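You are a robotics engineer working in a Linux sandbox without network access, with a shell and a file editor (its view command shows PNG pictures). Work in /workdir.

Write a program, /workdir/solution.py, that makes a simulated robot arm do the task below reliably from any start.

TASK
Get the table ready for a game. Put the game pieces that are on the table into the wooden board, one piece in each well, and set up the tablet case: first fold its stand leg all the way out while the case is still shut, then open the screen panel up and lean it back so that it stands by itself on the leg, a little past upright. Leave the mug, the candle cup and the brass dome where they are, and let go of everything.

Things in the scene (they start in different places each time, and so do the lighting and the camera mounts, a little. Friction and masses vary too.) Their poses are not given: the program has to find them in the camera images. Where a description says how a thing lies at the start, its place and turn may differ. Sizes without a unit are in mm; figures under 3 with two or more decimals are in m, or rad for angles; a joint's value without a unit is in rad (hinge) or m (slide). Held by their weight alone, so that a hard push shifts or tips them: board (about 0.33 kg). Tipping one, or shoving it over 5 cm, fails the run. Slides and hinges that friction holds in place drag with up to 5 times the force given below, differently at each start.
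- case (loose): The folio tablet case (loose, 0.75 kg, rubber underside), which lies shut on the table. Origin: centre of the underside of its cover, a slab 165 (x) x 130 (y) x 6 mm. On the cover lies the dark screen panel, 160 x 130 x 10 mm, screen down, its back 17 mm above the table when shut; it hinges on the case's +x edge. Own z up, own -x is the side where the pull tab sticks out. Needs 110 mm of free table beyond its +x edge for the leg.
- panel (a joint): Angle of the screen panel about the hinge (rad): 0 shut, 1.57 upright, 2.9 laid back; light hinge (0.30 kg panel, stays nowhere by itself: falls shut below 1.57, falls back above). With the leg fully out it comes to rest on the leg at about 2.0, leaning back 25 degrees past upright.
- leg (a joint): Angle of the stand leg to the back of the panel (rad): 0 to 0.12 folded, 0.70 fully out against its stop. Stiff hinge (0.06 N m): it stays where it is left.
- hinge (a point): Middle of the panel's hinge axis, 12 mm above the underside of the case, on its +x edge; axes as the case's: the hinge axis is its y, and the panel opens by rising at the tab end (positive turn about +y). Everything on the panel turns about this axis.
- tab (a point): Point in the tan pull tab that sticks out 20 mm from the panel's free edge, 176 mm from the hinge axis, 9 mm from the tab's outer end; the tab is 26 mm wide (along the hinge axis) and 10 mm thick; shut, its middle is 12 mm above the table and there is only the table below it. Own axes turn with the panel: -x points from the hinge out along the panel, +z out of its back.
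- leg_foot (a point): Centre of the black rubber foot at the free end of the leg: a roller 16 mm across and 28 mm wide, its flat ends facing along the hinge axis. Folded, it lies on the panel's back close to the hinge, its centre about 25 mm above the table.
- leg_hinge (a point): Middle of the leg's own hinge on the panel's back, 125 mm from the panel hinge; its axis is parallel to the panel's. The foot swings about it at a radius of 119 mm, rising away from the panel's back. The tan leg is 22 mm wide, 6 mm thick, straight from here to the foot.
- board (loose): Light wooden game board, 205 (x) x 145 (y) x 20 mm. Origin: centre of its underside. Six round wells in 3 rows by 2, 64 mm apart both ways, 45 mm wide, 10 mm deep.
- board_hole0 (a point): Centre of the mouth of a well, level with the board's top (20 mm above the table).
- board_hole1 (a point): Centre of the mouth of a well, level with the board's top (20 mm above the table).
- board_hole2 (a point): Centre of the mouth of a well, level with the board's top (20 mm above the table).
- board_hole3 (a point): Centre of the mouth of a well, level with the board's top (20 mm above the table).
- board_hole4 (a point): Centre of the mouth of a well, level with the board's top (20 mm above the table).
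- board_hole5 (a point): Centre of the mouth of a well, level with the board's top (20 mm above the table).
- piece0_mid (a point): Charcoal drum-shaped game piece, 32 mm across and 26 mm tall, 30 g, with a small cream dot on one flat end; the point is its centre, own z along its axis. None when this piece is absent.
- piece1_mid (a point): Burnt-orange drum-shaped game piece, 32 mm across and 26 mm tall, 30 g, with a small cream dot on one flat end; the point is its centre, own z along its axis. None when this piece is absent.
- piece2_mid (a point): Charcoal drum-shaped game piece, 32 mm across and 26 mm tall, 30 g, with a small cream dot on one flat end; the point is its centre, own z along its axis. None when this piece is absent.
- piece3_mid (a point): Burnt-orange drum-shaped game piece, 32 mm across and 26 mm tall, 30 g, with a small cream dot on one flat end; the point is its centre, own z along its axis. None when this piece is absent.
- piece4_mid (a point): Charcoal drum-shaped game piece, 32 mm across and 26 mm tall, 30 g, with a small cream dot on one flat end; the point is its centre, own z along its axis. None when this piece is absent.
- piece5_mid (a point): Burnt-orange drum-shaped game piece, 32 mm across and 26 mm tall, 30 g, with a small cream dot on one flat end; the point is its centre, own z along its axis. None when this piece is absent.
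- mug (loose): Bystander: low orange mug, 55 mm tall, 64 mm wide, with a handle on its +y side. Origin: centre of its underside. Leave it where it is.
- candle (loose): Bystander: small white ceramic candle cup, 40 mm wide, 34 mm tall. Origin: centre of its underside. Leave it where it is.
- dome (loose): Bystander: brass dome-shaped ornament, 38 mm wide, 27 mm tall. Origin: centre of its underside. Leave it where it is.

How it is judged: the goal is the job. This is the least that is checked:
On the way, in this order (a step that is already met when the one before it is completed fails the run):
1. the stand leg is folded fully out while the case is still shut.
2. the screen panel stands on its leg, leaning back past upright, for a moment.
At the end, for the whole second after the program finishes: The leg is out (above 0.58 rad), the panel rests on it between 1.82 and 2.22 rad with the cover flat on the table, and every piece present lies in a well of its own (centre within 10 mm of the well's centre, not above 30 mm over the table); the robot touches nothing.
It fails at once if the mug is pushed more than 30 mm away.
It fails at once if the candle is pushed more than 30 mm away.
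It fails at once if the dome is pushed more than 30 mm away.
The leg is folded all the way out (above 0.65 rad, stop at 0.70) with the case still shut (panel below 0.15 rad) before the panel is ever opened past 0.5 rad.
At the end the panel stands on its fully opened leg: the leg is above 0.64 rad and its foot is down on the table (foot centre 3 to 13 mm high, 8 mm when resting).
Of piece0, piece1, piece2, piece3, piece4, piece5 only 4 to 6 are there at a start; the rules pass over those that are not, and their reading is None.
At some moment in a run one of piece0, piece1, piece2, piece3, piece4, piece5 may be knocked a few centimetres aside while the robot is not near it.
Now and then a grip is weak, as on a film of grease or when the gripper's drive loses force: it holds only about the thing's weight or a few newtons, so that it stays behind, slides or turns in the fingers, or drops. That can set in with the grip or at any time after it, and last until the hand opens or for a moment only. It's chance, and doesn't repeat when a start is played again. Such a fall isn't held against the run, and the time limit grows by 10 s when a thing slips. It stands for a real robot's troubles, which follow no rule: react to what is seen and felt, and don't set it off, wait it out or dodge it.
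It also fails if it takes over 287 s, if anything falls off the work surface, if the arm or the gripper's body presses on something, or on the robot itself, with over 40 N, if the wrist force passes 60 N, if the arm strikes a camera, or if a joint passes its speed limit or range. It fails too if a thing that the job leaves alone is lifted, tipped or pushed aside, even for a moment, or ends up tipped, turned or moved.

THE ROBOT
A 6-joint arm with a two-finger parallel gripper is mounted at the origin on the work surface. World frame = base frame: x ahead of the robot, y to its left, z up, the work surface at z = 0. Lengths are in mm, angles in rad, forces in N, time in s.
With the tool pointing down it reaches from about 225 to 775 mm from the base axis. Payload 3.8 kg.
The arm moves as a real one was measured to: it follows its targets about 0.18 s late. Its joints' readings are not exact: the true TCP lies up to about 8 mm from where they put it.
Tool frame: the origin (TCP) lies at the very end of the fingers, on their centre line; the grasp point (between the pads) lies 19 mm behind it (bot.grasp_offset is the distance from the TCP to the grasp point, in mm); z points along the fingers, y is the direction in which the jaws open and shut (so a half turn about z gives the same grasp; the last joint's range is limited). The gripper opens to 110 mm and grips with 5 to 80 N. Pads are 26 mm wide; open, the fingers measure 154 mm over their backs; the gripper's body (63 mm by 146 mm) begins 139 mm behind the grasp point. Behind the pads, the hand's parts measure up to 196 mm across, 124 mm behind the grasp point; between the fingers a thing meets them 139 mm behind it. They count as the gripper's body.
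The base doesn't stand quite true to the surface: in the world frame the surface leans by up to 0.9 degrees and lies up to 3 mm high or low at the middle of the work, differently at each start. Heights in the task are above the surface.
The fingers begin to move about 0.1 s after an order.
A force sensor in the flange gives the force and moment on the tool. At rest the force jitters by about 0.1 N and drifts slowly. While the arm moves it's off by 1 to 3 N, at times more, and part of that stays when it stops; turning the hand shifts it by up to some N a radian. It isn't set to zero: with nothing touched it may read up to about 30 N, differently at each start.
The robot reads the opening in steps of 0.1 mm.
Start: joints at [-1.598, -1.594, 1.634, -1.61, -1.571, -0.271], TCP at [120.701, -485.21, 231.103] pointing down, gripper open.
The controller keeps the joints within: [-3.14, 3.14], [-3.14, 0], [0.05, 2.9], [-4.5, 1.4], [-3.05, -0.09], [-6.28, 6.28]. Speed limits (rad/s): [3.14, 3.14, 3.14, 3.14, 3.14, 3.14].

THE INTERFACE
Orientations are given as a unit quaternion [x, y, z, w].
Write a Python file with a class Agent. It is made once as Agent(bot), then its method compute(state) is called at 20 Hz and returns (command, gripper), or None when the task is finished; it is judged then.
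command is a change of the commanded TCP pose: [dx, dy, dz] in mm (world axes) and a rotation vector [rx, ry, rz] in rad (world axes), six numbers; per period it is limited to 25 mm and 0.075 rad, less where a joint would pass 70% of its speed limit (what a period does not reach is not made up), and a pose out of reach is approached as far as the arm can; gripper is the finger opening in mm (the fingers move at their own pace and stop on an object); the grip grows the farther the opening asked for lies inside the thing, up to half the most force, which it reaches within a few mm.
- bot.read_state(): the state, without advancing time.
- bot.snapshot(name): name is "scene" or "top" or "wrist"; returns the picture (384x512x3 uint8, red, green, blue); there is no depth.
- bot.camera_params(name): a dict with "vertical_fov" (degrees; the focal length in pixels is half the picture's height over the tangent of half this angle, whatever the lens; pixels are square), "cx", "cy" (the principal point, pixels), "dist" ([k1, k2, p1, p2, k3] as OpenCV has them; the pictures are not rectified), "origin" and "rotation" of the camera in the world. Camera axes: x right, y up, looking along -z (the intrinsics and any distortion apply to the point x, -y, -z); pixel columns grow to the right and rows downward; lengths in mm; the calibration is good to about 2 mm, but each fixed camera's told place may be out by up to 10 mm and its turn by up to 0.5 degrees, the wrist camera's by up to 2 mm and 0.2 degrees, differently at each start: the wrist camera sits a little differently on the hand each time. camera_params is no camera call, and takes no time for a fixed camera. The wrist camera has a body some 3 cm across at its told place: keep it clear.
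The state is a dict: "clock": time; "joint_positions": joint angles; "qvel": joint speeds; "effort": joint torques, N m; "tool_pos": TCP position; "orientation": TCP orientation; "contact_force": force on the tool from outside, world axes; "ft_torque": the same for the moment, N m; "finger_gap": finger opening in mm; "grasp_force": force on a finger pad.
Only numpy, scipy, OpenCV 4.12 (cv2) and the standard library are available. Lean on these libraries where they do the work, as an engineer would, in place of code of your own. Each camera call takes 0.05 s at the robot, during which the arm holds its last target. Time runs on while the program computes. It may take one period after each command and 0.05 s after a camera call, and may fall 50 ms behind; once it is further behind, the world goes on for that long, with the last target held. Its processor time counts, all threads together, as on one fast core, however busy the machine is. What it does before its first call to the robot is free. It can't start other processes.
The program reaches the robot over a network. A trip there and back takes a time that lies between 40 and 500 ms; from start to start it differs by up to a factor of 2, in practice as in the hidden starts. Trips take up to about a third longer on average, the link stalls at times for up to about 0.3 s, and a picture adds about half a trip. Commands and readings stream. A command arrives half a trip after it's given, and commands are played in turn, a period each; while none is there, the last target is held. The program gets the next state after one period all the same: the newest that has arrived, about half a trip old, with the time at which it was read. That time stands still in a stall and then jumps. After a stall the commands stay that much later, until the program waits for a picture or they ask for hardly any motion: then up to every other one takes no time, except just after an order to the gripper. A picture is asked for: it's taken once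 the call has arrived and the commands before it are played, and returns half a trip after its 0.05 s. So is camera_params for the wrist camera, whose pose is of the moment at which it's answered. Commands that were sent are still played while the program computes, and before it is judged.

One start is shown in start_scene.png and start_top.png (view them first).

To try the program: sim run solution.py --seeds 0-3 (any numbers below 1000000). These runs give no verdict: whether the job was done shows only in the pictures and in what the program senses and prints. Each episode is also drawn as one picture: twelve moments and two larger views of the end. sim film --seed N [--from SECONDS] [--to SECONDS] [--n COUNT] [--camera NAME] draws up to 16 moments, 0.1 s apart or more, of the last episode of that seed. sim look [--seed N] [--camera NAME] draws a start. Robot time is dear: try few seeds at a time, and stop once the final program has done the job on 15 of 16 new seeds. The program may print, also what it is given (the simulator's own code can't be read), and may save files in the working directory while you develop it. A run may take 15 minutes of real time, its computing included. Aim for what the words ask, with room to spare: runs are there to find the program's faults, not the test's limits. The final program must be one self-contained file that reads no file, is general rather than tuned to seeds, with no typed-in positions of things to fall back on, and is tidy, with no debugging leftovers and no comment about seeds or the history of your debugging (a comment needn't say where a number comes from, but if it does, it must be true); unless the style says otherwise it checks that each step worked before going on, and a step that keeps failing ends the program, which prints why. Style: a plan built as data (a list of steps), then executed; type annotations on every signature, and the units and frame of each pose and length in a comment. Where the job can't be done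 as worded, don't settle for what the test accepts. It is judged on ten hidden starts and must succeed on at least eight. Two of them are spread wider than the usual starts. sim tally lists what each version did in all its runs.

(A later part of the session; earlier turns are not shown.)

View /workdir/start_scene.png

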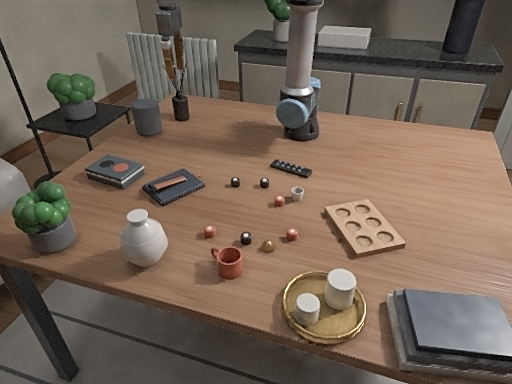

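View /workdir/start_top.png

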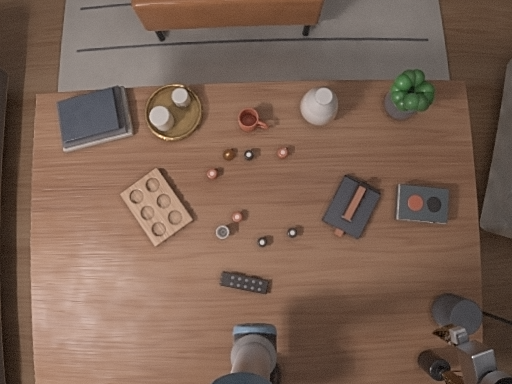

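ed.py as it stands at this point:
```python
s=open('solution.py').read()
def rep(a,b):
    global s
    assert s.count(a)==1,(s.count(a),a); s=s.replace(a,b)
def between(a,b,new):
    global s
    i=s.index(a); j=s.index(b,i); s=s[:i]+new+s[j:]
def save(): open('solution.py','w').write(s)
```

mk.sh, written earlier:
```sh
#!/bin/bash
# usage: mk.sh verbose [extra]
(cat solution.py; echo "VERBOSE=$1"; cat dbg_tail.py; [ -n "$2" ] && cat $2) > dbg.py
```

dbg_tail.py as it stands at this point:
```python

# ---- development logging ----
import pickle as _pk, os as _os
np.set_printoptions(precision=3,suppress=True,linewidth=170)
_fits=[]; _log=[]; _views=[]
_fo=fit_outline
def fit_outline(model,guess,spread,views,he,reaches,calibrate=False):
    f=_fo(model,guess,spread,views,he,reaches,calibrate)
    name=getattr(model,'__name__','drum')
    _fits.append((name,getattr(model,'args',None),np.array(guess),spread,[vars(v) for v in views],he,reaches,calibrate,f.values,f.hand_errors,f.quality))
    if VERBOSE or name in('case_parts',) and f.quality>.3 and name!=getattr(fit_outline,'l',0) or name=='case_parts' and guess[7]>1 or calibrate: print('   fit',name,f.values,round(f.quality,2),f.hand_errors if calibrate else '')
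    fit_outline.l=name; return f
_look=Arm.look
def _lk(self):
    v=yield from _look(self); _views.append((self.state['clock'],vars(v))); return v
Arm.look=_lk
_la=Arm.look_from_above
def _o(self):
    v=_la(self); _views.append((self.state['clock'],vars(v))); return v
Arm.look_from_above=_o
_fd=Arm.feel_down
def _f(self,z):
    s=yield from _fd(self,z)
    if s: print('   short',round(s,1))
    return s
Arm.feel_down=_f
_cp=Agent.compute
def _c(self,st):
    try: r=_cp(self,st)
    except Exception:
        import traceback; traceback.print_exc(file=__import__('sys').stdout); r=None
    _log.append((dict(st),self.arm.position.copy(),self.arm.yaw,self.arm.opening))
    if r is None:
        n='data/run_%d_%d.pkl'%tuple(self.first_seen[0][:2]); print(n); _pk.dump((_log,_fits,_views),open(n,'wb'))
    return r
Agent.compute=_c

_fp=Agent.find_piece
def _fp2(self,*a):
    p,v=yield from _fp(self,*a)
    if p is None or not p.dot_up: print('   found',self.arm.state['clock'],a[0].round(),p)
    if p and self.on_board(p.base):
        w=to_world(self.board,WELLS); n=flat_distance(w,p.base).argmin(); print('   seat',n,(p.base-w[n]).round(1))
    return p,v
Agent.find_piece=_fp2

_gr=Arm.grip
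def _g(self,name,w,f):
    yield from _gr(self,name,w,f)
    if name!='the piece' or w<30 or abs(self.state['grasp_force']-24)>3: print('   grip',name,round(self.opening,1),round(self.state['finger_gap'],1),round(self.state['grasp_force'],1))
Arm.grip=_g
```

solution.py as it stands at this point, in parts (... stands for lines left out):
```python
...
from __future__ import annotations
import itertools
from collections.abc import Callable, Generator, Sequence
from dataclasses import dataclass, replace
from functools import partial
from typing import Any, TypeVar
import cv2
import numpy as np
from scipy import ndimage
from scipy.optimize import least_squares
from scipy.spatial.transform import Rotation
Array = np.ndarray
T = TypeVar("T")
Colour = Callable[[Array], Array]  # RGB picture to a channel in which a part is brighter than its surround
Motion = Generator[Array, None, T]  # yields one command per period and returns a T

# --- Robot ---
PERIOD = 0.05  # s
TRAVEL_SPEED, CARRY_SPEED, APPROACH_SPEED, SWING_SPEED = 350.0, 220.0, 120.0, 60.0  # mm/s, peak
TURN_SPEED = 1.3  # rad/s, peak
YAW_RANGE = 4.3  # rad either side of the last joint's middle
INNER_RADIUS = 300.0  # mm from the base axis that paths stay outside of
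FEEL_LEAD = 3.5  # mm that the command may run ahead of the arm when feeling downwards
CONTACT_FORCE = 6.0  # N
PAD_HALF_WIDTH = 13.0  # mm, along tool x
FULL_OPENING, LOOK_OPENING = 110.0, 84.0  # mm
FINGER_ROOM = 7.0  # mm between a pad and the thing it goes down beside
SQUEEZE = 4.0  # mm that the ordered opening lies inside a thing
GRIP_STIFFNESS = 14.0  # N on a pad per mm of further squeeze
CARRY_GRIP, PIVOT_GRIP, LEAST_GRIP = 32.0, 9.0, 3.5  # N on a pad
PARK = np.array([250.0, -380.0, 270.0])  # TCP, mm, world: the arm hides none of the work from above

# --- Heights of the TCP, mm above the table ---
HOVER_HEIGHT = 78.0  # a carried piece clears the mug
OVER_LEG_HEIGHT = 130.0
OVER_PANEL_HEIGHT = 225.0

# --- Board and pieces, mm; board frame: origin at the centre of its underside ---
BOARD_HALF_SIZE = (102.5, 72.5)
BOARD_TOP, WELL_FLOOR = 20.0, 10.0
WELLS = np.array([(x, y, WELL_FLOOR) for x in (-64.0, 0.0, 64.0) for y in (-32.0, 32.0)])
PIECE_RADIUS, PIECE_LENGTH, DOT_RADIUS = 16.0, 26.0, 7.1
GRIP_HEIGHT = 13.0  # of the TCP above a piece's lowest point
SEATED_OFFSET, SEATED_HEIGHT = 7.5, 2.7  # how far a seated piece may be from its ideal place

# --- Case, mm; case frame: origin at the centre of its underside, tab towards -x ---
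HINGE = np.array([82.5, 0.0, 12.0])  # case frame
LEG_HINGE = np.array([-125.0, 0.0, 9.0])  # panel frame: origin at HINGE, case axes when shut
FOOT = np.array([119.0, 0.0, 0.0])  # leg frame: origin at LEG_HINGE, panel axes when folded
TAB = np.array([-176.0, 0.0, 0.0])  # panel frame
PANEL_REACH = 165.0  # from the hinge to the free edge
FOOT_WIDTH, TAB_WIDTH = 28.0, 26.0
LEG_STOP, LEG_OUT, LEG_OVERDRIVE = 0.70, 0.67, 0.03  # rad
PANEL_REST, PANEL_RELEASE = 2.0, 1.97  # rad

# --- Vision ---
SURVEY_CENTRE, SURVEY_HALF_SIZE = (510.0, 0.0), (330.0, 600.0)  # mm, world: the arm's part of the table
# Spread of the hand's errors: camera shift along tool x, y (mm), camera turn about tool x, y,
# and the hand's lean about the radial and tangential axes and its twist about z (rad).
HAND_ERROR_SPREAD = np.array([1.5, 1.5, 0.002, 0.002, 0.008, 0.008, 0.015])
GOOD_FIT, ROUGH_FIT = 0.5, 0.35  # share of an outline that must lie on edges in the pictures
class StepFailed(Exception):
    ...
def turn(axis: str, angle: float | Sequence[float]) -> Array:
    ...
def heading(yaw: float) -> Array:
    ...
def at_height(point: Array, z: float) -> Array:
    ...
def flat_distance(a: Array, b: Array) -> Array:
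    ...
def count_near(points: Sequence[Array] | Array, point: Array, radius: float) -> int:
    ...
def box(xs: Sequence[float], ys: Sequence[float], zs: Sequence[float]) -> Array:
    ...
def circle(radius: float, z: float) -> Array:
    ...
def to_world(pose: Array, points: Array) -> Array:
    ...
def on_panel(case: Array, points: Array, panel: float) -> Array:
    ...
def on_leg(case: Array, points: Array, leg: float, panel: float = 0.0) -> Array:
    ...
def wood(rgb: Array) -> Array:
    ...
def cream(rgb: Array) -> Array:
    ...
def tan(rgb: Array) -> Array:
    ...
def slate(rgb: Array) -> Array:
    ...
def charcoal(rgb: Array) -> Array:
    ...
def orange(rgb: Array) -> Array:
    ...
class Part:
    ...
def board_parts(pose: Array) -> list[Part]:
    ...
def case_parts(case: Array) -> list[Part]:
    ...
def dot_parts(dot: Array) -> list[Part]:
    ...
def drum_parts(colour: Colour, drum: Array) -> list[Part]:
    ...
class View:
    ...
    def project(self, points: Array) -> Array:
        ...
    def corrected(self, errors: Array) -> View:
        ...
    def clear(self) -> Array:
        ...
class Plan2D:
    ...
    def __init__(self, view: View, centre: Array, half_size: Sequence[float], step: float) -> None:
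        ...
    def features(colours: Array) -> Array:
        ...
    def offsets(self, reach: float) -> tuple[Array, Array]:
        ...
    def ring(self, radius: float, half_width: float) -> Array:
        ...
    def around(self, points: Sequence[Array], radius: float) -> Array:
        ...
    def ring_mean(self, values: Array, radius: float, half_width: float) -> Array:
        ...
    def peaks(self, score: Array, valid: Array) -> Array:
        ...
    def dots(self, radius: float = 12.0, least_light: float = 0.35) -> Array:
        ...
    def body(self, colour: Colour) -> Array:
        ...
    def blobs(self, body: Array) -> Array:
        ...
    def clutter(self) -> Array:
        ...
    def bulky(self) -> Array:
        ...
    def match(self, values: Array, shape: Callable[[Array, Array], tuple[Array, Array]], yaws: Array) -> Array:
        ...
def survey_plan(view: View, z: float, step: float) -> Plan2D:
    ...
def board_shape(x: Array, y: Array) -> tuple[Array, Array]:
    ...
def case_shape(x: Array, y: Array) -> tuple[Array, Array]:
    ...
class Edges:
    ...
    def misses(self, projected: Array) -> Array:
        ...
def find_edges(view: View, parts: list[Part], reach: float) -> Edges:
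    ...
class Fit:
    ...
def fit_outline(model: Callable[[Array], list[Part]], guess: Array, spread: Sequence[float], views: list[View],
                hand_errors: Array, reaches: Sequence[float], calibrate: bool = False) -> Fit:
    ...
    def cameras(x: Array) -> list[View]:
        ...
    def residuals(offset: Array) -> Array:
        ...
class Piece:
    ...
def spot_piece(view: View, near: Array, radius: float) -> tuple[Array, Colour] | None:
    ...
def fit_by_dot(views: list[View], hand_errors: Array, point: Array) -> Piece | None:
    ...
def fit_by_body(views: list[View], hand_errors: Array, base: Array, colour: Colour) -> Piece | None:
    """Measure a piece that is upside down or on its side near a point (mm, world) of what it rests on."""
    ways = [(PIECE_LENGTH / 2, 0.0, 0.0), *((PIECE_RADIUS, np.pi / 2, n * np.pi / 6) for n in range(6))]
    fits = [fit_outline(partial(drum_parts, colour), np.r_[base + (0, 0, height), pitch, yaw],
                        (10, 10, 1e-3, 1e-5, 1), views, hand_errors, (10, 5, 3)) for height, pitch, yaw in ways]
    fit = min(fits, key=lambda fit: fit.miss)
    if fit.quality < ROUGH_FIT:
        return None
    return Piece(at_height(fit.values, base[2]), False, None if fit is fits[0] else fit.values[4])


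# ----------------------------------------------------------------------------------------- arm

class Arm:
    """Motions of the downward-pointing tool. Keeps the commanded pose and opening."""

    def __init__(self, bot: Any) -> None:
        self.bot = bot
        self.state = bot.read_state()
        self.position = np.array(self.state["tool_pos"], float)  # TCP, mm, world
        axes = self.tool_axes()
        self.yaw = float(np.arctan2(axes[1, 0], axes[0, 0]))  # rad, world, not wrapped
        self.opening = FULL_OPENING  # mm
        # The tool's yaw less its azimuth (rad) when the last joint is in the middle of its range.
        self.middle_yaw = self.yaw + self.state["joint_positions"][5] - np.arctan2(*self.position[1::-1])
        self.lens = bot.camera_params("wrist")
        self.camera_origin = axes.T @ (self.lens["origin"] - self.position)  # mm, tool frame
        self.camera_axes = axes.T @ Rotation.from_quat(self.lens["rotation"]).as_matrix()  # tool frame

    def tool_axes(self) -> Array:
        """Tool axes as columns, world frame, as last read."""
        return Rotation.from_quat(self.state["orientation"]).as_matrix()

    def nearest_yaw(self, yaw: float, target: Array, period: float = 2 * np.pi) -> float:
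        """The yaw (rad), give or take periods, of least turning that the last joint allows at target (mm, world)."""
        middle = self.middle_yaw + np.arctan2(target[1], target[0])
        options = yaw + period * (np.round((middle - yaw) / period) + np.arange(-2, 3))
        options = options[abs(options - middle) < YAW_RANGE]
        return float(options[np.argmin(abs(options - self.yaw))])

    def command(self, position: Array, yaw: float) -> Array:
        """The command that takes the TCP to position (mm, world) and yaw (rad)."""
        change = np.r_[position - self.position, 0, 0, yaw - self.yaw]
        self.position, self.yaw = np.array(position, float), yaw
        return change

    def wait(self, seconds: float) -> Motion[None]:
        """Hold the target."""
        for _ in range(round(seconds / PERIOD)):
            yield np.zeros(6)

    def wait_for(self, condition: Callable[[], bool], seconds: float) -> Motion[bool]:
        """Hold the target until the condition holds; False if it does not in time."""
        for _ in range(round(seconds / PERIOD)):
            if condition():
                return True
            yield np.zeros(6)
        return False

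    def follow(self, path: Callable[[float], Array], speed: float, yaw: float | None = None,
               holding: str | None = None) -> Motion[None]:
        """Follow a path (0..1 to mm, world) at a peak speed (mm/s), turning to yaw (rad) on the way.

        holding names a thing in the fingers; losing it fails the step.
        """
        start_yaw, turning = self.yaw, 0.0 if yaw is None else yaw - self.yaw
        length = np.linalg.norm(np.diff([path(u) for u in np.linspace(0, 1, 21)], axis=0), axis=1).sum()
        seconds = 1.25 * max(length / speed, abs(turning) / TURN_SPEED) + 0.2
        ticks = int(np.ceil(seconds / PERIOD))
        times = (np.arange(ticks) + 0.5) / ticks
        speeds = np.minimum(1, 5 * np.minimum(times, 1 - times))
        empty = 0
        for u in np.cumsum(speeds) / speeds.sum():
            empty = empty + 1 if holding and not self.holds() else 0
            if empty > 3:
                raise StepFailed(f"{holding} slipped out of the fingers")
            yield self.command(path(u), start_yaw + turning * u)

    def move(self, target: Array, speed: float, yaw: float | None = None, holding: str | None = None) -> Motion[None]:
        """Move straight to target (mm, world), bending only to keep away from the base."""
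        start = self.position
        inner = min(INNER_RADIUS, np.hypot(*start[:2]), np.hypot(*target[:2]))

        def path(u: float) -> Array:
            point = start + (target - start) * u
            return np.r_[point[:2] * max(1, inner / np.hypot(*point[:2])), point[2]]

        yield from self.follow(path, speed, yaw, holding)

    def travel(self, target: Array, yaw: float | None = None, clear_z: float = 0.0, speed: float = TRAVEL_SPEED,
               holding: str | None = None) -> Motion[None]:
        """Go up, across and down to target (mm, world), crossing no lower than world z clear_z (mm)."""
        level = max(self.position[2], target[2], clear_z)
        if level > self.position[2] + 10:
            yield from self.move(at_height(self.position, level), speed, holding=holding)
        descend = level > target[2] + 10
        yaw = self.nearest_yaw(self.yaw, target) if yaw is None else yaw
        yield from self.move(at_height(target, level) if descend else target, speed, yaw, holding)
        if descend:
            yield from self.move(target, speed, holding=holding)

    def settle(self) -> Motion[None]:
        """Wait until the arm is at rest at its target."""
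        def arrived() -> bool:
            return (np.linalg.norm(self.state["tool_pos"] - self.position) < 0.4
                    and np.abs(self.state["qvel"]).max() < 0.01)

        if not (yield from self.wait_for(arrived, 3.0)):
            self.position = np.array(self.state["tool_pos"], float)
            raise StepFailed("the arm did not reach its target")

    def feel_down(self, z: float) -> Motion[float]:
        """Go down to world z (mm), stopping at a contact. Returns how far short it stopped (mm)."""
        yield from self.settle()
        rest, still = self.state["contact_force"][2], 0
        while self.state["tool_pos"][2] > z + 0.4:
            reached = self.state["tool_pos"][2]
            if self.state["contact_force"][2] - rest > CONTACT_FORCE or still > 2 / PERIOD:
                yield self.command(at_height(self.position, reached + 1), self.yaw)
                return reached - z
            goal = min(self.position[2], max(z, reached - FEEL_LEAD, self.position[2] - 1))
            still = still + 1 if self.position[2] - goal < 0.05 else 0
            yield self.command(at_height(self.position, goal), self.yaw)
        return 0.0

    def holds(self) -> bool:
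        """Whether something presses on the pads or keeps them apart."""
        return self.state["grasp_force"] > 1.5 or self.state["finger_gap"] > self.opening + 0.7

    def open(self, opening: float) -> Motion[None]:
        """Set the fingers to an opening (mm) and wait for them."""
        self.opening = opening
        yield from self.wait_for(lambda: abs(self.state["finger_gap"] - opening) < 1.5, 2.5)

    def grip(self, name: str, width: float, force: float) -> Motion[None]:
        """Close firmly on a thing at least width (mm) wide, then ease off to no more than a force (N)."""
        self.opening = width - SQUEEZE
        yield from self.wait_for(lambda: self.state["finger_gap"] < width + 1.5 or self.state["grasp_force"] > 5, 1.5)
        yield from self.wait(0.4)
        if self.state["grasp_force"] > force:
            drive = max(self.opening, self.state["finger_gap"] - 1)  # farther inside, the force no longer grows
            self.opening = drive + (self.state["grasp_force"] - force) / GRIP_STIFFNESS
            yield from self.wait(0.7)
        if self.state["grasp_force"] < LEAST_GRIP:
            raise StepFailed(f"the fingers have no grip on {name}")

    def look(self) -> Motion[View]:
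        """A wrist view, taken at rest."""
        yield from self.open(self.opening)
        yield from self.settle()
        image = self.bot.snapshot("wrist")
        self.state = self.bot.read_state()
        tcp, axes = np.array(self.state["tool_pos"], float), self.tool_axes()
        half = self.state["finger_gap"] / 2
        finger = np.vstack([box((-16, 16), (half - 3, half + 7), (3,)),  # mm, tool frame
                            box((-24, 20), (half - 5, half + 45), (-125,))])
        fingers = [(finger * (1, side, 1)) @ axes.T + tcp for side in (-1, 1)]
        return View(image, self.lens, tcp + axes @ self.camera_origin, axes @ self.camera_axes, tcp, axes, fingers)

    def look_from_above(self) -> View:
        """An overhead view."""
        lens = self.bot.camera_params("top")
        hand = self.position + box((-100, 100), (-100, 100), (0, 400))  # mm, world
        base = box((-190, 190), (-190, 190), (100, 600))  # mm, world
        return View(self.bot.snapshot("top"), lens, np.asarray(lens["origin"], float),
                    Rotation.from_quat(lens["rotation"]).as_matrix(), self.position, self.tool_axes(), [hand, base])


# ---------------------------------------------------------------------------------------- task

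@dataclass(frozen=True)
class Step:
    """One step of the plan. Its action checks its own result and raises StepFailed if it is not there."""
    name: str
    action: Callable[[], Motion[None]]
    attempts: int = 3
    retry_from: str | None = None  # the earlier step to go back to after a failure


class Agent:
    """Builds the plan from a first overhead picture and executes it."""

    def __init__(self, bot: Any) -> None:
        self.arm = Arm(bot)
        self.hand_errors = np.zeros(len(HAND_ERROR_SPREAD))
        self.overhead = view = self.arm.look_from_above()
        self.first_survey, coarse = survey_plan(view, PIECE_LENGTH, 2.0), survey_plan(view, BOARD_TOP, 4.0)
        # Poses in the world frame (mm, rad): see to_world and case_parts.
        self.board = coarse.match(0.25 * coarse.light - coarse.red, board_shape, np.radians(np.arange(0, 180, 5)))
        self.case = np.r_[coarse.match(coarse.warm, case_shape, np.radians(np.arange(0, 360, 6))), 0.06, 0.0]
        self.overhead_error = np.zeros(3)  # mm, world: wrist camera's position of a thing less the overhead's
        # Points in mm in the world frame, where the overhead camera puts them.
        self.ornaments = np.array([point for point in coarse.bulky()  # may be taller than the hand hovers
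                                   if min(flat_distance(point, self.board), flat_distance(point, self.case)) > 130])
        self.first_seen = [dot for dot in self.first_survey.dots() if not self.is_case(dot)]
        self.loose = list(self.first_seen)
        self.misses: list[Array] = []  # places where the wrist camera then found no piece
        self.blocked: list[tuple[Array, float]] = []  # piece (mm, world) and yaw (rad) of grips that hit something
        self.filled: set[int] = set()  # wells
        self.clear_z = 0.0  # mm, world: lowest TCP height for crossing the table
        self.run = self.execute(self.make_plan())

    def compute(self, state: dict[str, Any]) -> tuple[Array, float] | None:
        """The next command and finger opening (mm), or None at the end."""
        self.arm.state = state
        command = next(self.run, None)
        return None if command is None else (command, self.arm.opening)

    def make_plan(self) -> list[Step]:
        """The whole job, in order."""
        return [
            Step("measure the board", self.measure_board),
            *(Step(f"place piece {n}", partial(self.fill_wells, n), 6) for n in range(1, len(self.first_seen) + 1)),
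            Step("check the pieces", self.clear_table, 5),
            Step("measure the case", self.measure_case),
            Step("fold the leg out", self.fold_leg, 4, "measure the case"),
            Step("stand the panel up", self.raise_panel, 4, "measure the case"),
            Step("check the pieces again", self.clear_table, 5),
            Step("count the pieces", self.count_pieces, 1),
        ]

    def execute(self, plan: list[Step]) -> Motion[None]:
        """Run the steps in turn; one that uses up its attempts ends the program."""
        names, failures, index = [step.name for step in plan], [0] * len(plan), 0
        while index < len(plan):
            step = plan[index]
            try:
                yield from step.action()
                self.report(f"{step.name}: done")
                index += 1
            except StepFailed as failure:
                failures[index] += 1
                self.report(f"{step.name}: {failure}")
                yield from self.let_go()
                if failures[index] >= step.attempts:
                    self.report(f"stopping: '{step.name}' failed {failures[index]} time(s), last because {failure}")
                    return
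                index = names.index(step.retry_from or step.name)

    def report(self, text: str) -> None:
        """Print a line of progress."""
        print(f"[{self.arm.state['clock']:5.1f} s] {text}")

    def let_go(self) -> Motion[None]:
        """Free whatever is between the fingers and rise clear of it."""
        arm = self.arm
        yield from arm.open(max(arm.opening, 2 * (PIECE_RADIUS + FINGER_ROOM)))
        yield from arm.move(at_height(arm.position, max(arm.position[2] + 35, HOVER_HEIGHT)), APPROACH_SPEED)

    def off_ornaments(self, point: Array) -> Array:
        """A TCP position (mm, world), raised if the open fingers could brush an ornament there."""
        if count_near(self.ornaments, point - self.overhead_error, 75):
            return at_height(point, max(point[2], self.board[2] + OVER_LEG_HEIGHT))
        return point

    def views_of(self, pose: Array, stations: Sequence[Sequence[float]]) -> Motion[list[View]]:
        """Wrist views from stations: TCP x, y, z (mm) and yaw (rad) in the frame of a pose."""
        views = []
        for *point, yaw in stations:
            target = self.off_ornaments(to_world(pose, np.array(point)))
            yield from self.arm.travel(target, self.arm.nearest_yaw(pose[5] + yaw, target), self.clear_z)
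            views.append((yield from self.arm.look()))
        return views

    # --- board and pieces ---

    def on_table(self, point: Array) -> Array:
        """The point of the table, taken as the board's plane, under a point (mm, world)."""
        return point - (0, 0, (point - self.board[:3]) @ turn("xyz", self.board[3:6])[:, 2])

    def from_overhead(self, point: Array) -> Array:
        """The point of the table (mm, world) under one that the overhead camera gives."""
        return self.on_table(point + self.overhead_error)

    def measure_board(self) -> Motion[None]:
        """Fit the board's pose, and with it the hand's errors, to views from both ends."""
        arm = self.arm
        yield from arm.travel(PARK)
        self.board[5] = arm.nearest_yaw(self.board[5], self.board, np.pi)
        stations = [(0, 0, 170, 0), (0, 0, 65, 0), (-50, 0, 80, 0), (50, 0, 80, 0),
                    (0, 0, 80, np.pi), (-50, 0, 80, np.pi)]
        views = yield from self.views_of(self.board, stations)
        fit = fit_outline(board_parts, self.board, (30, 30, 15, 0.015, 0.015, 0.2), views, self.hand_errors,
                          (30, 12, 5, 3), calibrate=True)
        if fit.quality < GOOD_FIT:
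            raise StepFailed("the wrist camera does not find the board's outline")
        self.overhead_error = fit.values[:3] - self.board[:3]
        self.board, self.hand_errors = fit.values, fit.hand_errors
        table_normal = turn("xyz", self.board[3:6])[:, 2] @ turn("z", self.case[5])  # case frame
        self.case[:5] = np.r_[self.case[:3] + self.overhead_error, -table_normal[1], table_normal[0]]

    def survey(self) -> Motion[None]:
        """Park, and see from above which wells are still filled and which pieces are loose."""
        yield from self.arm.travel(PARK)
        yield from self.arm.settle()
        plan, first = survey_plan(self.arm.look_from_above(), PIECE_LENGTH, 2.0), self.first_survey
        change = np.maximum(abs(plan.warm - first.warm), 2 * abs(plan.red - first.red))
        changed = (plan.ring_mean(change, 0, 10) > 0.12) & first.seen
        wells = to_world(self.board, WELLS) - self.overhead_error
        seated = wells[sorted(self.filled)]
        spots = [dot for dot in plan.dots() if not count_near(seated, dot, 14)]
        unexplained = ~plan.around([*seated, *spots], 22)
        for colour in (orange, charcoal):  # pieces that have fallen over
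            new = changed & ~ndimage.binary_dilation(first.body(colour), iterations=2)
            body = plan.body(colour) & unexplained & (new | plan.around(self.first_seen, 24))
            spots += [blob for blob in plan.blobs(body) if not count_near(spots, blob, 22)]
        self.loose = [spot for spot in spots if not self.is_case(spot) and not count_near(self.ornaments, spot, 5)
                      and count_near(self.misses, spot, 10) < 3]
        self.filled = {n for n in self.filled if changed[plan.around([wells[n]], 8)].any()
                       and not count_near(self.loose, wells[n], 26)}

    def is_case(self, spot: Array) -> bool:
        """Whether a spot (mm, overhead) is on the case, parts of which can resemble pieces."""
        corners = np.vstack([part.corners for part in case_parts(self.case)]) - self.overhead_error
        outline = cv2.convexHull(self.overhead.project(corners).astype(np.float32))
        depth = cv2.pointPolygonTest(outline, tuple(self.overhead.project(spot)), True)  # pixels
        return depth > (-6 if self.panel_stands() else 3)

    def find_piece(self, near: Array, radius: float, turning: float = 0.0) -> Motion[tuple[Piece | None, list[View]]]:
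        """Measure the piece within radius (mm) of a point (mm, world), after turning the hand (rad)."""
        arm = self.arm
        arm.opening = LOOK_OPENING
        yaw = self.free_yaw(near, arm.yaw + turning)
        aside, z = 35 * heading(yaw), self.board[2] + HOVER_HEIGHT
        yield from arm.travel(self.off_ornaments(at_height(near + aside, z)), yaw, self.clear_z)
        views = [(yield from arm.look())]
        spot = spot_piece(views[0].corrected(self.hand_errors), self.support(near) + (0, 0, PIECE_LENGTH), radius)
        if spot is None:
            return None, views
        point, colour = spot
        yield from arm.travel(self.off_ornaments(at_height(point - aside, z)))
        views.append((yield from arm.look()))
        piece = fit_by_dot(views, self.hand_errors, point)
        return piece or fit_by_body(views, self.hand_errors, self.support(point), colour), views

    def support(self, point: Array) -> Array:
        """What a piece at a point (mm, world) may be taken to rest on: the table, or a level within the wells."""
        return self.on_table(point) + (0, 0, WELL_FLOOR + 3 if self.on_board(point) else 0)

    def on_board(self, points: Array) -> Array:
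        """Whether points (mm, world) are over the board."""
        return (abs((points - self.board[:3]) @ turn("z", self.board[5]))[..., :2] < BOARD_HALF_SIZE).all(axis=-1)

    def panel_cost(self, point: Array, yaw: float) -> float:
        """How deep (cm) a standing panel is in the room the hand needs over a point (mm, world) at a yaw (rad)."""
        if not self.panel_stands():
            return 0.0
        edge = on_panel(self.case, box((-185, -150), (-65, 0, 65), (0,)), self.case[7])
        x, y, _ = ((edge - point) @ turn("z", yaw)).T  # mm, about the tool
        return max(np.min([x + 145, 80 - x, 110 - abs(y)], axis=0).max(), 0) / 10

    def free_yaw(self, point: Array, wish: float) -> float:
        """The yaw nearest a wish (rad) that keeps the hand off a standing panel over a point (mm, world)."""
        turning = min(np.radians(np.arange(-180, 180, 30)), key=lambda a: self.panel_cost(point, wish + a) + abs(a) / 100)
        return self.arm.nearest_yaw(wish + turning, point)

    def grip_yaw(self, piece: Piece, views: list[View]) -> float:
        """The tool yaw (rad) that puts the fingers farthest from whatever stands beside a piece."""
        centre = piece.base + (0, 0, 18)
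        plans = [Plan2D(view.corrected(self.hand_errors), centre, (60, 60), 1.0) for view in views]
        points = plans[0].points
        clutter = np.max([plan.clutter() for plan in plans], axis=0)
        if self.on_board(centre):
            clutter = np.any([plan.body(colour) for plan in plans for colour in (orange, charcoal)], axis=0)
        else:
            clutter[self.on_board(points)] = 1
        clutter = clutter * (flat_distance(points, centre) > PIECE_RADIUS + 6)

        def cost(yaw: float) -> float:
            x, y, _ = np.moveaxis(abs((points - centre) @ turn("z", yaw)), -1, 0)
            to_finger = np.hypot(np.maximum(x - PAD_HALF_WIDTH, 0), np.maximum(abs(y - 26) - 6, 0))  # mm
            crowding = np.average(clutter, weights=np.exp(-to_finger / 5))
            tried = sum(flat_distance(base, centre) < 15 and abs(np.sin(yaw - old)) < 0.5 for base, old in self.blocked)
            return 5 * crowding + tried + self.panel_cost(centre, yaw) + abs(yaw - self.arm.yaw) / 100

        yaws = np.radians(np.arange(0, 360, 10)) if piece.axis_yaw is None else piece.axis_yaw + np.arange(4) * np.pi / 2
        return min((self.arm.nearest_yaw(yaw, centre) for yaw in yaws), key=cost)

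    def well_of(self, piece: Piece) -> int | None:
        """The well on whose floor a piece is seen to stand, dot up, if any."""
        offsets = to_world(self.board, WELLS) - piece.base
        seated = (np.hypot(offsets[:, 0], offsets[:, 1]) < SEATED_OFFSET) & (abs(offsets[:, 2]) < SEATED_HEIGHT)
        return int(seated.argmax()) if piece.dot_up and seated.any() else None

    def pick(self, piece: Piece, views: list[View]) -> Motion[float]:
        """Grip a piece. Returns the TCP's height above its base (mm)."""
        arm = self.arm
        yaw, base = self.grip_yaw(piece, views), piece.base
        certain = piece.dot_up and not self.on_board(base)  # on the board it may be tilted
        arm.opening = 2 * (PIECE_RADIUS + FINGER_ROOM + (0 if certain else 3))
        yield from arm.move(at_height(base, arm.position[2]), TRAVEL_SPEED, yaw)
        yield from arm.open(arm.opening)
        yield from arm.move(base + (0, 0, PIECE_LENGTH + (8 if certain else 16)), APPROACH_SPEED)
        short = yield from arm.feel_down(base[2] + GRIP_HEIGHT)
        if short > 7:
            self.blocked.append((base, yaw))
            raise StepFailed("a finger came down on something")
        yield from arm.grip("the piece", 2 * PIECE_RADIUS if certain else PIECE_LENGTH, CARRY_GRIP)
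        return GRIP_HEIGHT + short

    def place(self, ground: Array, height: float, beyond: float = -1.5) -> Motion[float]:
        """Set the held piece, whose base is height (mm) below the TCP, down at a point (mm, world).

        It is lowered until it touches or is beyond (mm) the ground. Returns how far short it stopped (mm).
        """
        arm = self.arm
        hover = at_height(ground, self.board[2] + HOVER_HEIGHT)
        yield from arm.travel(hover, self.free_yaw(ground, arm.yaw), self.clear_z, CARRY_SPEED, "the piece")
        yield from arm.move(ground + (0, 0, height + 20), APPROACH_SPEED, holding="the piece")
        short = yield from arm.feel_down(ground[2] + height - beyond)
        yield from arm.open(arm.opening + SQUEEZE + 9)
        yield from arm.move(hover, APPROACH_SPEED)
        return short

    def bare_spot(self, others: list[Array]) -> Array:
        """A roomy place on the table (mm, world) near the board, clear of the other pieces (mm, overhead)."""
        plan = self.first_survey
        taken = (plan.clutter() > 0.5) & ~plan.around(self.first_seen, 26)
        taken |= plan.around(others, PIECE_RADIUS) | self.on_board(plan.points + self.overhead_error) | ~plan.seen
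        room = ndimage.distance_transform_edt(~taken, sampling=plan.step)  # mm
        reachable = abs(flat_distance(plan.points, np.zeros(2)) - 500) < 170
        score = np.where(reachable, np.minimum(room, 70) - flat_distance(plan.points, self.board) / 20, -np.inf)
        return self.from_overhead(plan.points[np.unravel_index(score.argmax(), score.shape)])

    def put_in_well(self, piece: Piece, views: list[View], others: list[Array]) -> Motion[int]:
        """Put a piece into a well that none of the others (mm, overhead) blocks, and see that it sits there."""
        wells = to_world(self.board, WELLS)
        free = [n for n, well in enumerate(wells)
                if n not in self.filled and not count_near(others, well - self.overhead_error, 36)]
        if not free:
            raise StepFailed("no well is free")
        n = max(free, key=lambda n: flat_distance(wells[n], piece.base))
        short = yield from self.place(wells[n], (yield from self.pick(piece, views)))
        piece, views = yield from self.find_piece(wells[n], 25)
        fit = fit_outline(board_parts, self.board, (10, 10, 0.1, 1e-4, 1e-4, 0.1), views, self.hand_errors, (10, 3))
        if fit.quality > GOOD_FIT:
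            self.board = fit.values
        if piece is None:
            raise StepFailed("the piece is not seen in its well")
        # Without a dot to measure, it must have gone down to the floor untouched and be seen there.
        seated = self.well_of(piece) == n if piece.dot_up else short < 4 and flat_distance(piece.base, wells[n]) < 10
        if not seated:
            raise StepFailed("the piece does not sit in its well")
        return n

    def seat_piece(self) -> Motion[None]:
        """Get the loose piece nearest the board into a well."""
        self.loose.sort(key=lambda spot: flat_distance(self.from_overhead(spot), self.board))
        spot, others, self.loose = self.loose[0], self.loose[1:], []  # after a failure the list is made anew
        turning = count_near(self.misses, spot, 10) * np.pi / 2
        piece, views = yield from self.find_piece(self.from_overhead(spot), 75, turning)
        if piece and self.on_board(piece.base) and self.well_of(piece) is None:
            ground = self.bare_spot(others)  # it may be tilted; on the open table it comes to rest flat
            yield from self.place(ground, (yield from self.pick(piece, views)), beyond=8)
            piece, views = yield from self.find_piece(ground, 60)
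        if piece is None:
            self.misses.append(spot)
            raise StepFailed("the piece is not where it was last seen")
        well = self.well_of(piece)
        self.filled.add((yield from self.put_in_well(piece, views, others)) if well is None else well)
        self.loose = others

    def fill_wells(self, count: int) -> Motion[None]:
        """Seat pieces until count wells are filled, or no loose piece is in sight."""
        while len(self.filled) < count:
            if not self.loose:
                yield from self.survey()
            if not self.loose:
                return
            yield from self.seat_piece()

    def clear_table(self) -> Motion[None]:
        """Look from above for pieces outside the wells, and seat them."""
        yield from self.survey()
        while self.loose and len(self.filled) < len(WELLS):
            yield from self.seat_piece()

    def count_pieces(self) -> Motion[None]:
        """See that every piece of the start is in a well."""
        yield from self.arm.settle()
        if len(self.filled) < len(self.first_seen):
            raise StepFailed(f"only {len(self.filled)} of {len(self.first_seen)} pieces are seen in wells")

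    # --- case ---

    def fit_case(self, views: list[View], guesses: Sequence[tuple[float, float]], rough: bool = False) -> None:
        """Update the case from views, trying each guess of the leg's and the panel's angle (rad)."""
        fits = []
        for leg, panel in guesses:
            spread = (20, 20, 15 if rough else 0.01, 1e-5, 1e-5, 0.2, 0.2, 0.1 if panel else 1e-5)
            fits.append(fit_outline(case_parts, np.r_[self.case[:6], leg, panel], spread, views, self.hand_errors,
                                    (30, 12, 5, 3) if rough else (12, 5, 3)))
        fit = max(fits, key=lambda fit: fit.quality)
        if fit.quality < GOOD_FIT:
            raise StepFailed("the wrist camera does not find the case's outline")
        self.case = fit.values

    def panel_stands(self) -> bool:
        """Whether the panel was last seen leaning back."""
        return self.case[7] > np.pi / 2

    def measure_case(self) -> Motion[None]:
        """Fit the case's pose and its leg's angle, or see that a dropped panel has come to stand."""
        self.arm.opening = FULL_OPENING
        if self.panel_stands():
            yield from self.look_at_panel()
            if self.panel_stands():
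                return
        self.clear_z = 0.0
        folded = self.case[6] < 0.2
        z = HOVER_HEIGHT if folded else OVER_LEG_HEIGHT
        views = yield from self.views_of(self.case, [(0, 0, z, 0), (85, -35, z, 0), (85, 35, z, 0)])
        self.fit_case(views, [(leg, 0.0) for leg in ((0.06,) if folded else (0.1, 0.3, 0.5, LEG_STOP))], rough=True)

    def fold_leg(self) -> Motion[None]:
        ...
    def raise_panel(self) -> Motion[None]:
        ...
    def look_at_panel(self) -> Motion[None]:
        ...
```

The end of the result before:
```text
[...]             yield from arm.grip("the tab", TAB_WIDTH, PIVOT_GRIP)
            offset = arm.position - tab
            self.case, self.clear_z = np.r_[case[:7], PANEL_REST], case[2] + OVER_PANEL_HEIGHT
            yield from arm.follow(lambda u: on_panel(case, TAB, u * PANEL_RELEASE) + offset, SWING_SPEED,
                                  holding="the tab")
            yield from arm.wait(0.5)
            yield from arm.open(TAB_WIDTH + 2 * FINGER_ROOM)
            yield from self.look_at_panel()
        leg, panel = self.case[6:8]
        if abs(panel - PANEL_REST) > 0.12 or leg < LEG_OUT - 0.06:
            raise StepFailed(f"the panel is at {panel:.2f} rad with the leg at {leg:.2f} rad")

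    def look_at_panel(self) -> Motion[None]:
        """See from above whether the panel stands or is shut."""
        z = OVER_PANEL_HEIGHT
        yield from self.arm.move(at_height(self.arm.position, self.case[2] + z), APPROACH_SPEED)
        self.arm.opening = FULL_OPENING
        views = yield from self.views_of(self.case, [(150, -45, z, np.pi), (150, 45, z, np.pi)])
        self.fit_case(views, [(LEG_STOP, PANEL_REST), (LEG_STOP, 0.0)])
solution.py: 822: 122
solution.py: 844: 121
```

```bash
cd /workdir; python3 - <<'E'
import ed
from ed import *
rep("INNER_RADIUS = 300.0  # mm from the base axis that paths stay outside of\n","INNER_RADIUS = 300.0  # mm from the base axis that paths stay outside of\nOUTER_RADIUS = 760.0  # mm from the base axis that viewpoints stay inside of\n")
rep("OVER_PANEL_HEIGHT = 225.0","OVER_PANEL_HEIGHT = 210.0")
rep("PANEL_REACH = 165.0  # from the hinge to the free edge\n",'''PANEL_REACH = 165.0  # from the hinge to the free edge
TAB_GRIP = np.array([-PANEL_REACH - PAD_HALF_WIDTH - 3, 0.0, -5.0])  # TCP, panel frame: just clear of the edge
LOWEST_FOOT_GRIP = np.array([0.0, 0.0, 9.5])  # TCP, panel frame: just clear of the panel's back
''')
rep("SEATED_OFFSET, SEATED_HEIGHT = 7.5, 2.7  # how far a seated piece may be from its ideal place\n",'''SEATED_OFFSET, SEATED_HEIGHT = 7.5, 2.7  # how far a seated piece may be from its ideal place
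MOST_MISSES = 3  # close looks after which something seen from above is taken not to be a piece
''')
rep('''        self.clear_z = 0.0  # mm, world: lowest TCP height for crossing the table
''','')
ed.s=ed.s.replace("self.clear_z)","self.clear_z())").replace("self.clear_z, CARRY","self.clear_z(), CARRY")
rep('''            Step("count the pieces", self.count_pieces, 1),
''','')
between('''    def let_go(''','''    def views_of(''','''    def let_go(self) -> Motion[None]:
        """Free whatever is between the fingers and rise clear of it."""
        arm = self.arm
        yield from arm.open(max(arm.opening, 2 * (PIECE_RADIUS + FINGER_ROOM)))
        z = np.clip(arm.position[2] + 35, HOVER_HEIGHT, max(arm.position[2], OVER_PANEL_HEIGHT))  # mm, world
        yield from arm.move(at_height(arm.position, z), APPROACH_SPEED)

    def clear_z(self) -> float:
        """The lowest world z (mm) at which the TCP may cross the table."""
        return self.case[2] + OVER_PANEL_HEIGHT if self.panel_stands() else 0.0

    def viewpoint(self, point: Array) -> Array:
        """A TCP position (mm, world), kept in easy reach and raised if open fingers could brush an ornament."""
        point = np.r_[point[:2] * min(1, OUTER_RADIUS / np.hypot(*point[:2])), point[2]]
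        if count_near(self.ornaments, point - self.overhead_error, 75):
            return at_height(point, max(point[2], self.board[2] + OVER_LEG_HEIGHT))
        return point

''')
ed.s=ed.s.replace("self.off_ornaments(","self.viewpoint(")
rep("count_near(self.misses, spot, 10) < 3]","count_near(self.misses, spot, 10) < MOST_MISSES]")
rep('''        turning = min(np.radians(np.arange(-180, 180, 30)), key=lambda a: self.panel_cost(point, wish + a) + abs(a) / 100)
''','''        turnings = np.radians(np.arange(-180, 180, 30))
        turning = min(turnings, key=lambda angle: self.panel_cost(point, wish + angle) + abs(angle) / 100)
''')
rep('''        yaws = np.radians(np.arange(0, 360, 10)) if piece.axis_yaw is None else piece.axis_yaw + np.arange(4) * np.pi / 2
''','''        if piece.axis_yaw is None:
            yaws = np.radians(np.arange(0, 360, 10))
        else:  # across its axis or by its ends
            yaws = piece.axis_yaw + np.radians(np.arange(0, 360, 90))
''')
rep('''        clutter = np.max([plan.clutter() for plan in plans], axis=0)
        if self.on_board(centre):
            clutter = np.any([plan.body(colour) for plan in plans for colour in (orange, charcoal)], axis=0)
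        else:
            clutter[self.on_board(points)] = 1
''','''        if self.on_board(centre):
            clutter = np.any([plan.body(colour) for plan in plans for colour in (orange, charcoal)], axis=0)
        else:
            clutter = np.max([self.on_board(points), *(plan.clutter() for plan in plans)], axis=0)
''')
rep("centre = piece.base + (0, 0, 18)\n","centre = piece.base + (0, 0, 18)  # mm, world: level with the fingers' ends\n")
rep("aside, z = 35 * heading(yaw), self.board[2] + HOVER_HEIGHT\n","aside, z = 35 * heading(yaw), self.board[2] + HOVER_HEIGHT  # mm, world\n")
rep('''        wells = to_world(self.board, WELLS) - self.overhead_error
''','''        wells = to_world(self.board, WELLS) - self.overhead_error  # mm, overhead, like all points and radii here
''')
rep('''        # Points in mm in the world frame, where the overhead camera puts them.
''','''        # "Overhead" points: mm, world frame, where the overhead camera puts them.
''')
between('''    def fill_wells(''','''    # --- case ---''','''    def piece_count(self) -> int:
        """How many pieces there were at the start."""
        return sum(count_near(self.misses, spot, 10) < MOST_MISSES for spot in self.first_seen)

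    def fill_wells(self, count: int) -> Motion[None]:
        """Seat pieces until count wells are filled."""
        while len(self.filled) < min(count, self.piece_count()):
            if not self.loose:
                yield from self.survey()
            if not self.loose:
                raise StepFailed(f"{len(self.filled)} of {self.piece_count()} pieces are in wells, no other is seen")
            yield from self.seat_piece()

    def clear_table(self) -> Motion[None]:
        """See from above that every piece is in a well, and seat any that is not."""
        yield from self.survey()
        while self.loose and len(self.filled) < len(WELLS):
            yield from self.seat_piece()
        if len(self.filled) < self.piece_count():
            raise StepFailed(f"only {len(self.filled)} of {self.piece_count()} pieces are seen in wells")

''')
i=ed.s.index("    def measure_case(")
ed.s=ed.s[:i]+'''    def look_at_leg(self, rough: bool = False) -> Motion[None]:
        """Update the shut case from views to either side of a leg that may stand out."""
        self.arm.opening, z = FULL_OPENING, OVER_LEG_HEIGHT
        views = yield from self.views_of(self.case, [(85, -45, z, 0), (85, 45, z, 0), (0, 0, z, 0)])
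        self.fit_case(views, [(leg, 0.0) for leg in (0.1, 0.3, 0.5, LEG_STOP)], rough)

    def look_at_panel(self) -> Motion[None]:
        """Rise, and see from above whether the panel stands or is shut."""
        arm, z = self.arm, OVER_PANEL_HEIGHT
        yield from arm.move(at_height(arm.position, self.case[2] + z), APPROACH_SPEED)
        arm.opening = FULL_OPENING
        views = yield from self.views_of(self.case, [(135, -45, z, np.pi), (135, 45, z, np.pi)])
        self.fit_case(views, [(LEG_STOP, PANEL_REST), (LEG_STOP, 0.0)])

    def measure_case(self) -> Motion[None]:
        """Fit the case's pose and its leg's angle, or see that a dropped panel has come to stand."""
        if self.panel_stands():
            yield from self.look_at_panel()
        if self.panel_stands():
            return
        if self.case[6] > 0.2:
            yield from self.look_at_leg(rough=True)
        else:
            self.arm.opening, z = FULL_OPENING, HOVER_HEIGHT
            views = yield from self.views_of(self.case, [(0, 0, z, 0), (85, -35, z, 0), (85, 35, z, 0)])
            self.fit_case(views, [(self.case[6], 0.0)], rough=True)

    def take_hold(self, name: str, width: float, tcp: Array, yaw: float) -> Motion[None]:
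        """Grip a part of the case, width (mm) across, lightly at tcp (mm, world) and a yaw (rad, case frame)."""
        arm = self.arm
        arm.opening = width + 2 * FINGER_ROOM
        yaw = arm.nearest_yaw(self.case[5] + yaw - self.hand_errors[6], tcp)
        yield from arm.move(at_height(tcp, arm.position[2]), TRAVEL_SPEED, yaw)
        yield from arm.open(arm.opening)
        yield from arm.move(tcp + (0, 0, 20), APPROACH_SPEED)
        if (yield from arm.feel_down(tcp[2])) > 5:
            raise StepFailed(f"a finger came down on something beside {name}")
        yield from arm.grip(name, width, PIVOT_GRIP)

    def swing(self, name: str, width: float, arc: Callable[[float], Array]) -> Motion[None]:
        """Lead the held part, width (mm) across, along its arc (0..1 to mm, world) and let it go."""
        arm = self.arm
        offset = arm.position - arc(0.0)
        yield from arm.follow(lambda u: arc(u) + offset, SWING_SPEED, holding=name)
        yield from arm.wait(0.5)
        yield from arm.open(width + 2 * FINGER_ROOM)

    def fold_leg(self) -> Motion[None]:
        """Swing the leg to its stop by the flat ends of its foot, and see that it is there."""
        case, start = self.case, self.case[6]
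        if self.panel_stands() or start > LEG_OUT:
            return
        foot = on_leg(case, FOOT, start)
        z = max(foot[2] - 7, on_panel(case, LOWEST_FOOT_GRIP, 0.0)[2])  # mm, world
        yield from self.take_hold("the foot", FOOT_WIDTH, at_height(foot, z), 0.0)
        self.case = np.r_[case[:6], LEG_STOP, 0.0]
        yield from self.swing("the foot", FOOT_WIDTH,
                              lambda u: on_leg(case, FOOT, start + u * (LEG_STOP + LEG_OVERDRIVE - start)))
        yield from self.arm.move(at_height(self.arm.position, case[2] + OVER_LEG_HEIGHT), APPROACH_SPEED)
        yield from self.look_at_leg()
        if self.case[6] < LEG_OUT:
            raise StepFailed(f"the leg is only {self.case[6]:.2f} rad out")

    def raise_panel(self) -> Motion[None]:
        """Swing the panel over by the sides of its tab, and see that it leans on the leg."""
        if not self.panel_stands():
            views = yield from self.views_of(self.case, [(-98, 0, OVER_LEG_HEIGHT, np.pi), (-98, 0, 65, np.pi)])
            self.fit_case(views, [(self.case[6], 0.0)])
            case = self.case
            yield from self.take_hold("the tab", TAB_WIDTH, on_panel(case, TAB_GRIP, 0.0), np.pi)
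            self.case = np.r_[case[:7], PANEL_REST]
            yield from self.swing("the tab", TAB_WIDTH, lambda u: on_panel(case, TAB, u * PANEL_RELEASE))
            yield from self.look_at_panel()
        leg, panel = self.case[6:8]
        if abs(panel - PANEL_REST) > 0.12 or leg < LEG_OUT - 0.05:  # this view gives the leg less exactly
            raise StepFailed(f"the panel is at {panel:.2f} rad with the leg at {leg:.2f} rad")
'''
rep('''        """Update the case from views, trying each guess of the leg's and the panel's angle (rad)."""''','''        """Update the case from views, trying each guess of the leg's and the panel's angle (rad).

        rough: its place, and its height too, are known only roughly so far.
        """''')
rep('''            self.position = np.array(self.state["tool_pos"], float)
            raise StepFailed("the arm did not''','''            self.position = np.array(self.state["tool_pos"], float)
            self.yaw += Rotation.from_matrix(self.tool_axes() @ turn("xz", (np.pi, self.yaw)).T).as_rotvec()[2]
            raise StepFailed("the arm did not''')
save()
d=open('dbg_tail.py').read().replace("abs(self.state['grasp_force']-24)>3","self.state['grasp_force']<17")
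open('dbg_tail.py','w').write(d)
E
python3 -m pyflakes solution.py 2>/dev/null; awk 'length>120{print FNR": "length}' solution.py; ./mk.sh 0; time sim run dbg.py --seeds 65,50,71,81
```

```text
seed 65: ran (131.96 s, 2.17 s of it while the program computed)
  peaks (forces smoothed over 0.04 s; joint_speed as a share of its limit): {'wrist_N': 5.57, 'joint_speed': 0.38}
  printed:
       fit board_parts [470.677 239.985  -2.781   0.005  -0.007   3.073] 1.0 [-1.431 -4.277 -0.003  0.006  0.001 -0.003 -0.016]
    [ 15.4 s] measure the board: done
       seat 0 [ 0.1  0.1 -0.2]
    [ 31.5 s] place piece 1: done
       seat 4 [-0.1  0.1 -0.1]
    [ 47.7 s] place piece 2: done
       seat 5 [-0.3  0.2 -0.6]
    [ 65.9 s] place piece 3: done
       seat 2 [ 0.   0.1 -0.6]
    [ 82.2 s] place piece 4: done
    [ 86.4 s] check the pieces: done
       fit case_parts [ 617.709 -165.076   -3.482   -0.008    0.003    5.699    0.099   -0.   ] 0.94 
    [ 92.7 s] measure the case: done
       grip the foot 26.3 26.4 6.8
    [104.7 s] fold the leg out: done
       grip the tab 24.3 24.4 6.0
       fit case_parts [ 617.112 -164.474   -3.482   -0.008    0.003    5.698    0.697    2.007] 0.83 
    [126.9 s] stand the panel up: done
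    [130.2 s] check the pieces again: done
    data/run_444_58.pkl
seed 50: ran (157.3 s, 2.37 s of it while the program computed)
  peaks (forces smoothed over 0.04 s; joint_speed as a share of its limit): {'wrist_N': 18.9, 'joint_speed': 0.4}
  printed:
       fit board_parts [ 400.977 -337.63    -4.815   -0.01    -0.012    3.05 ] 1.0 [-0.148 -1.621  0.001  0.002  0.004 -0.004 -0.018]
    [ 15.2 s] measure the board: done
       seat 1 [-0.   0.1 -0.1]
    [ 31.9 s] place piece 1: done
       seat 5 [-0.1  0.2  0.7]
    [ 49.8 s] place piece 2: done
       seat 4 [-0.3  0.2  0.5]
    [ 68.5 s] place piece 3: done
       short 4.8
       seat 3 [ 0.1 -0.8  1.3]
    [ 86.4 s] place piece 4: done
       grip the piece 28.0 28.3 13.7
       seat 0 [-0.2 -0.1  1. ]
    [105.3 s] place piece 5: done
    [107.8 s] check the pieces: done
       fit case_parts [546.15  166.367  -4.239   0.008  -0.013   1.767   0.111  -0.   ] 0.93 
    [115.3 s] measure the case: done
       grip the foot 24.9 25.3 15.1
    [128.3 s] fold the leg out: done
       grip the tab 22.8 23.1 14.7
       fit case_parts [546.875 163.601  -4.239   0.008  -0.013   1.773   0.703   2.016] 0.69 
    [151.4 s] stand the panel up: done
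    [155.3 s] check the pieces again: done
    data/run_412_-188.pkl
seed 71: ran (138.11 s, 2.2 s of it while the program computed)
  peaks (forces smoothed over 0.04 s; joint_speed as a share of its limit): {'wrist_N': 5.09, 'joint_speed': 0.4}
  printed:
       fit board_parts [ 396.388 -385.255   -3.105    0.001    0.01     2.4  ] 1.0 [-0.692 -2.954 -0.002  0.002  0.004 -0.003 -0.019]
    [ 13.7 s] measure the board: done
       seat 1 [ 0.1 -0.   0.1]
    [ 30.4 s] place piece 1: done
       seat 3 [ 0.3 -0.1 -0.8]
    [ 48.5 s] place piece 2: done
       seat 5 [-0.1  0.1 -0. ]
    [ 67.4 s] place piece 3: done
       seat 0 [-0.1  0.1  0.4]
    [ 86.9 s] place piece 4: done
    [ 89.3 s] check the pieces: done
       fit case_parts [438.692 363.754 -12.24   -0.002   0.01    2.113   0.011  -0.   ] 0.95 
    [ 97.0 s] measure the case: done
       grip the foot 26.2 26.4 6.5
    [109.3 s] fold the leg out: done
       grip the tab 24.3 24.4 5.8
       fit case_parts [440.032 362.297 -12.239  -0.002   0.01    2.118   0.699   2.014] 0.63 
    [131.7 s] stand the panel up: done
    [136.1 s] check the pieces again: done
    data/run_390_-148.pkl
seed 81: ran (182.54 s, 2.98 s of it while the program computed)
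  peaks (forces smoothed over 0.04 s; joint_speed as a share of its limit): {'wrist_N': 12.7, 'joint_speed': 0.39}
  printed:
       fit board_parts [593.027 166.888  -0.369   0.003   0.015   2.877] 0.99 [ 0.238 -1.838 -0.001  0.004  0.004 -0.005 -0.014]
    [ 15.3 s] measure the board: done
       seat 0 [ 0.2  0.  -0.4]
    [ 31.7 s] place piece 1: done
    [ 39.1 s] place piece 2: the fingers have no grip on the piece
       grip the piece 28.0 28.3 13.8
       seat 4 [-0.   0.2  0.1]
    [ 61.7 s] place piece 2: done
       grip the piece 28.0 28.3 13.6
       seat 2 [ 0.1  0.1 -0.3]
    [ 78.0 s] place piece 3: done
       grip the piece 28.0 28.3 13.5
       seat 1 [ 0.   0.1 -0.1]
    [ 94.8 s] place piece 4: done
       grip the piece 28.0 28.3 12.9
       seat 5 [ 0.3  0.2 -0. ]
    [111.1 s] place piece 5: done
       grip the piece 28.0 28.3 12.3
       seat 3 [0.  0.1 0.7]
    [127.8 s] place piece 6: done
    [131.5 s] check the pieces: done
       fit case_parts [ 447.504 -190.964   -0.83     0.01     0.012    3.395    0.118   -0.   ] 0.93 
    [138.2 s] measure the case: done
       grip the foot 24.9 25.3 15.1
    [150.4 s] fold the leg out: done
       grip the tab 22.7 23.1 14.6
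       fit case_parts [ 448.785 -190.455   -0.83     0.01     0.012    3.394    0.699    2.006] 0.81 
    [178.7 s] stand the panel up: done
    [180.6 s] check the pieces again: done
    data/run_416_74.pkl
seed 50 drawn, picture: /workdir/pics/film_18_50.png
seed 65 drawn, picture: /workdir/pics/film_18_65.png
seed 71 drawn, picture: /workdir/pics/film_18_71.png
seed 81 drawn, picture: /workdir/pics/film_18_81.png
4 run

real	2m1.939s
user	0m0.045s
sys	0m0.000s
```

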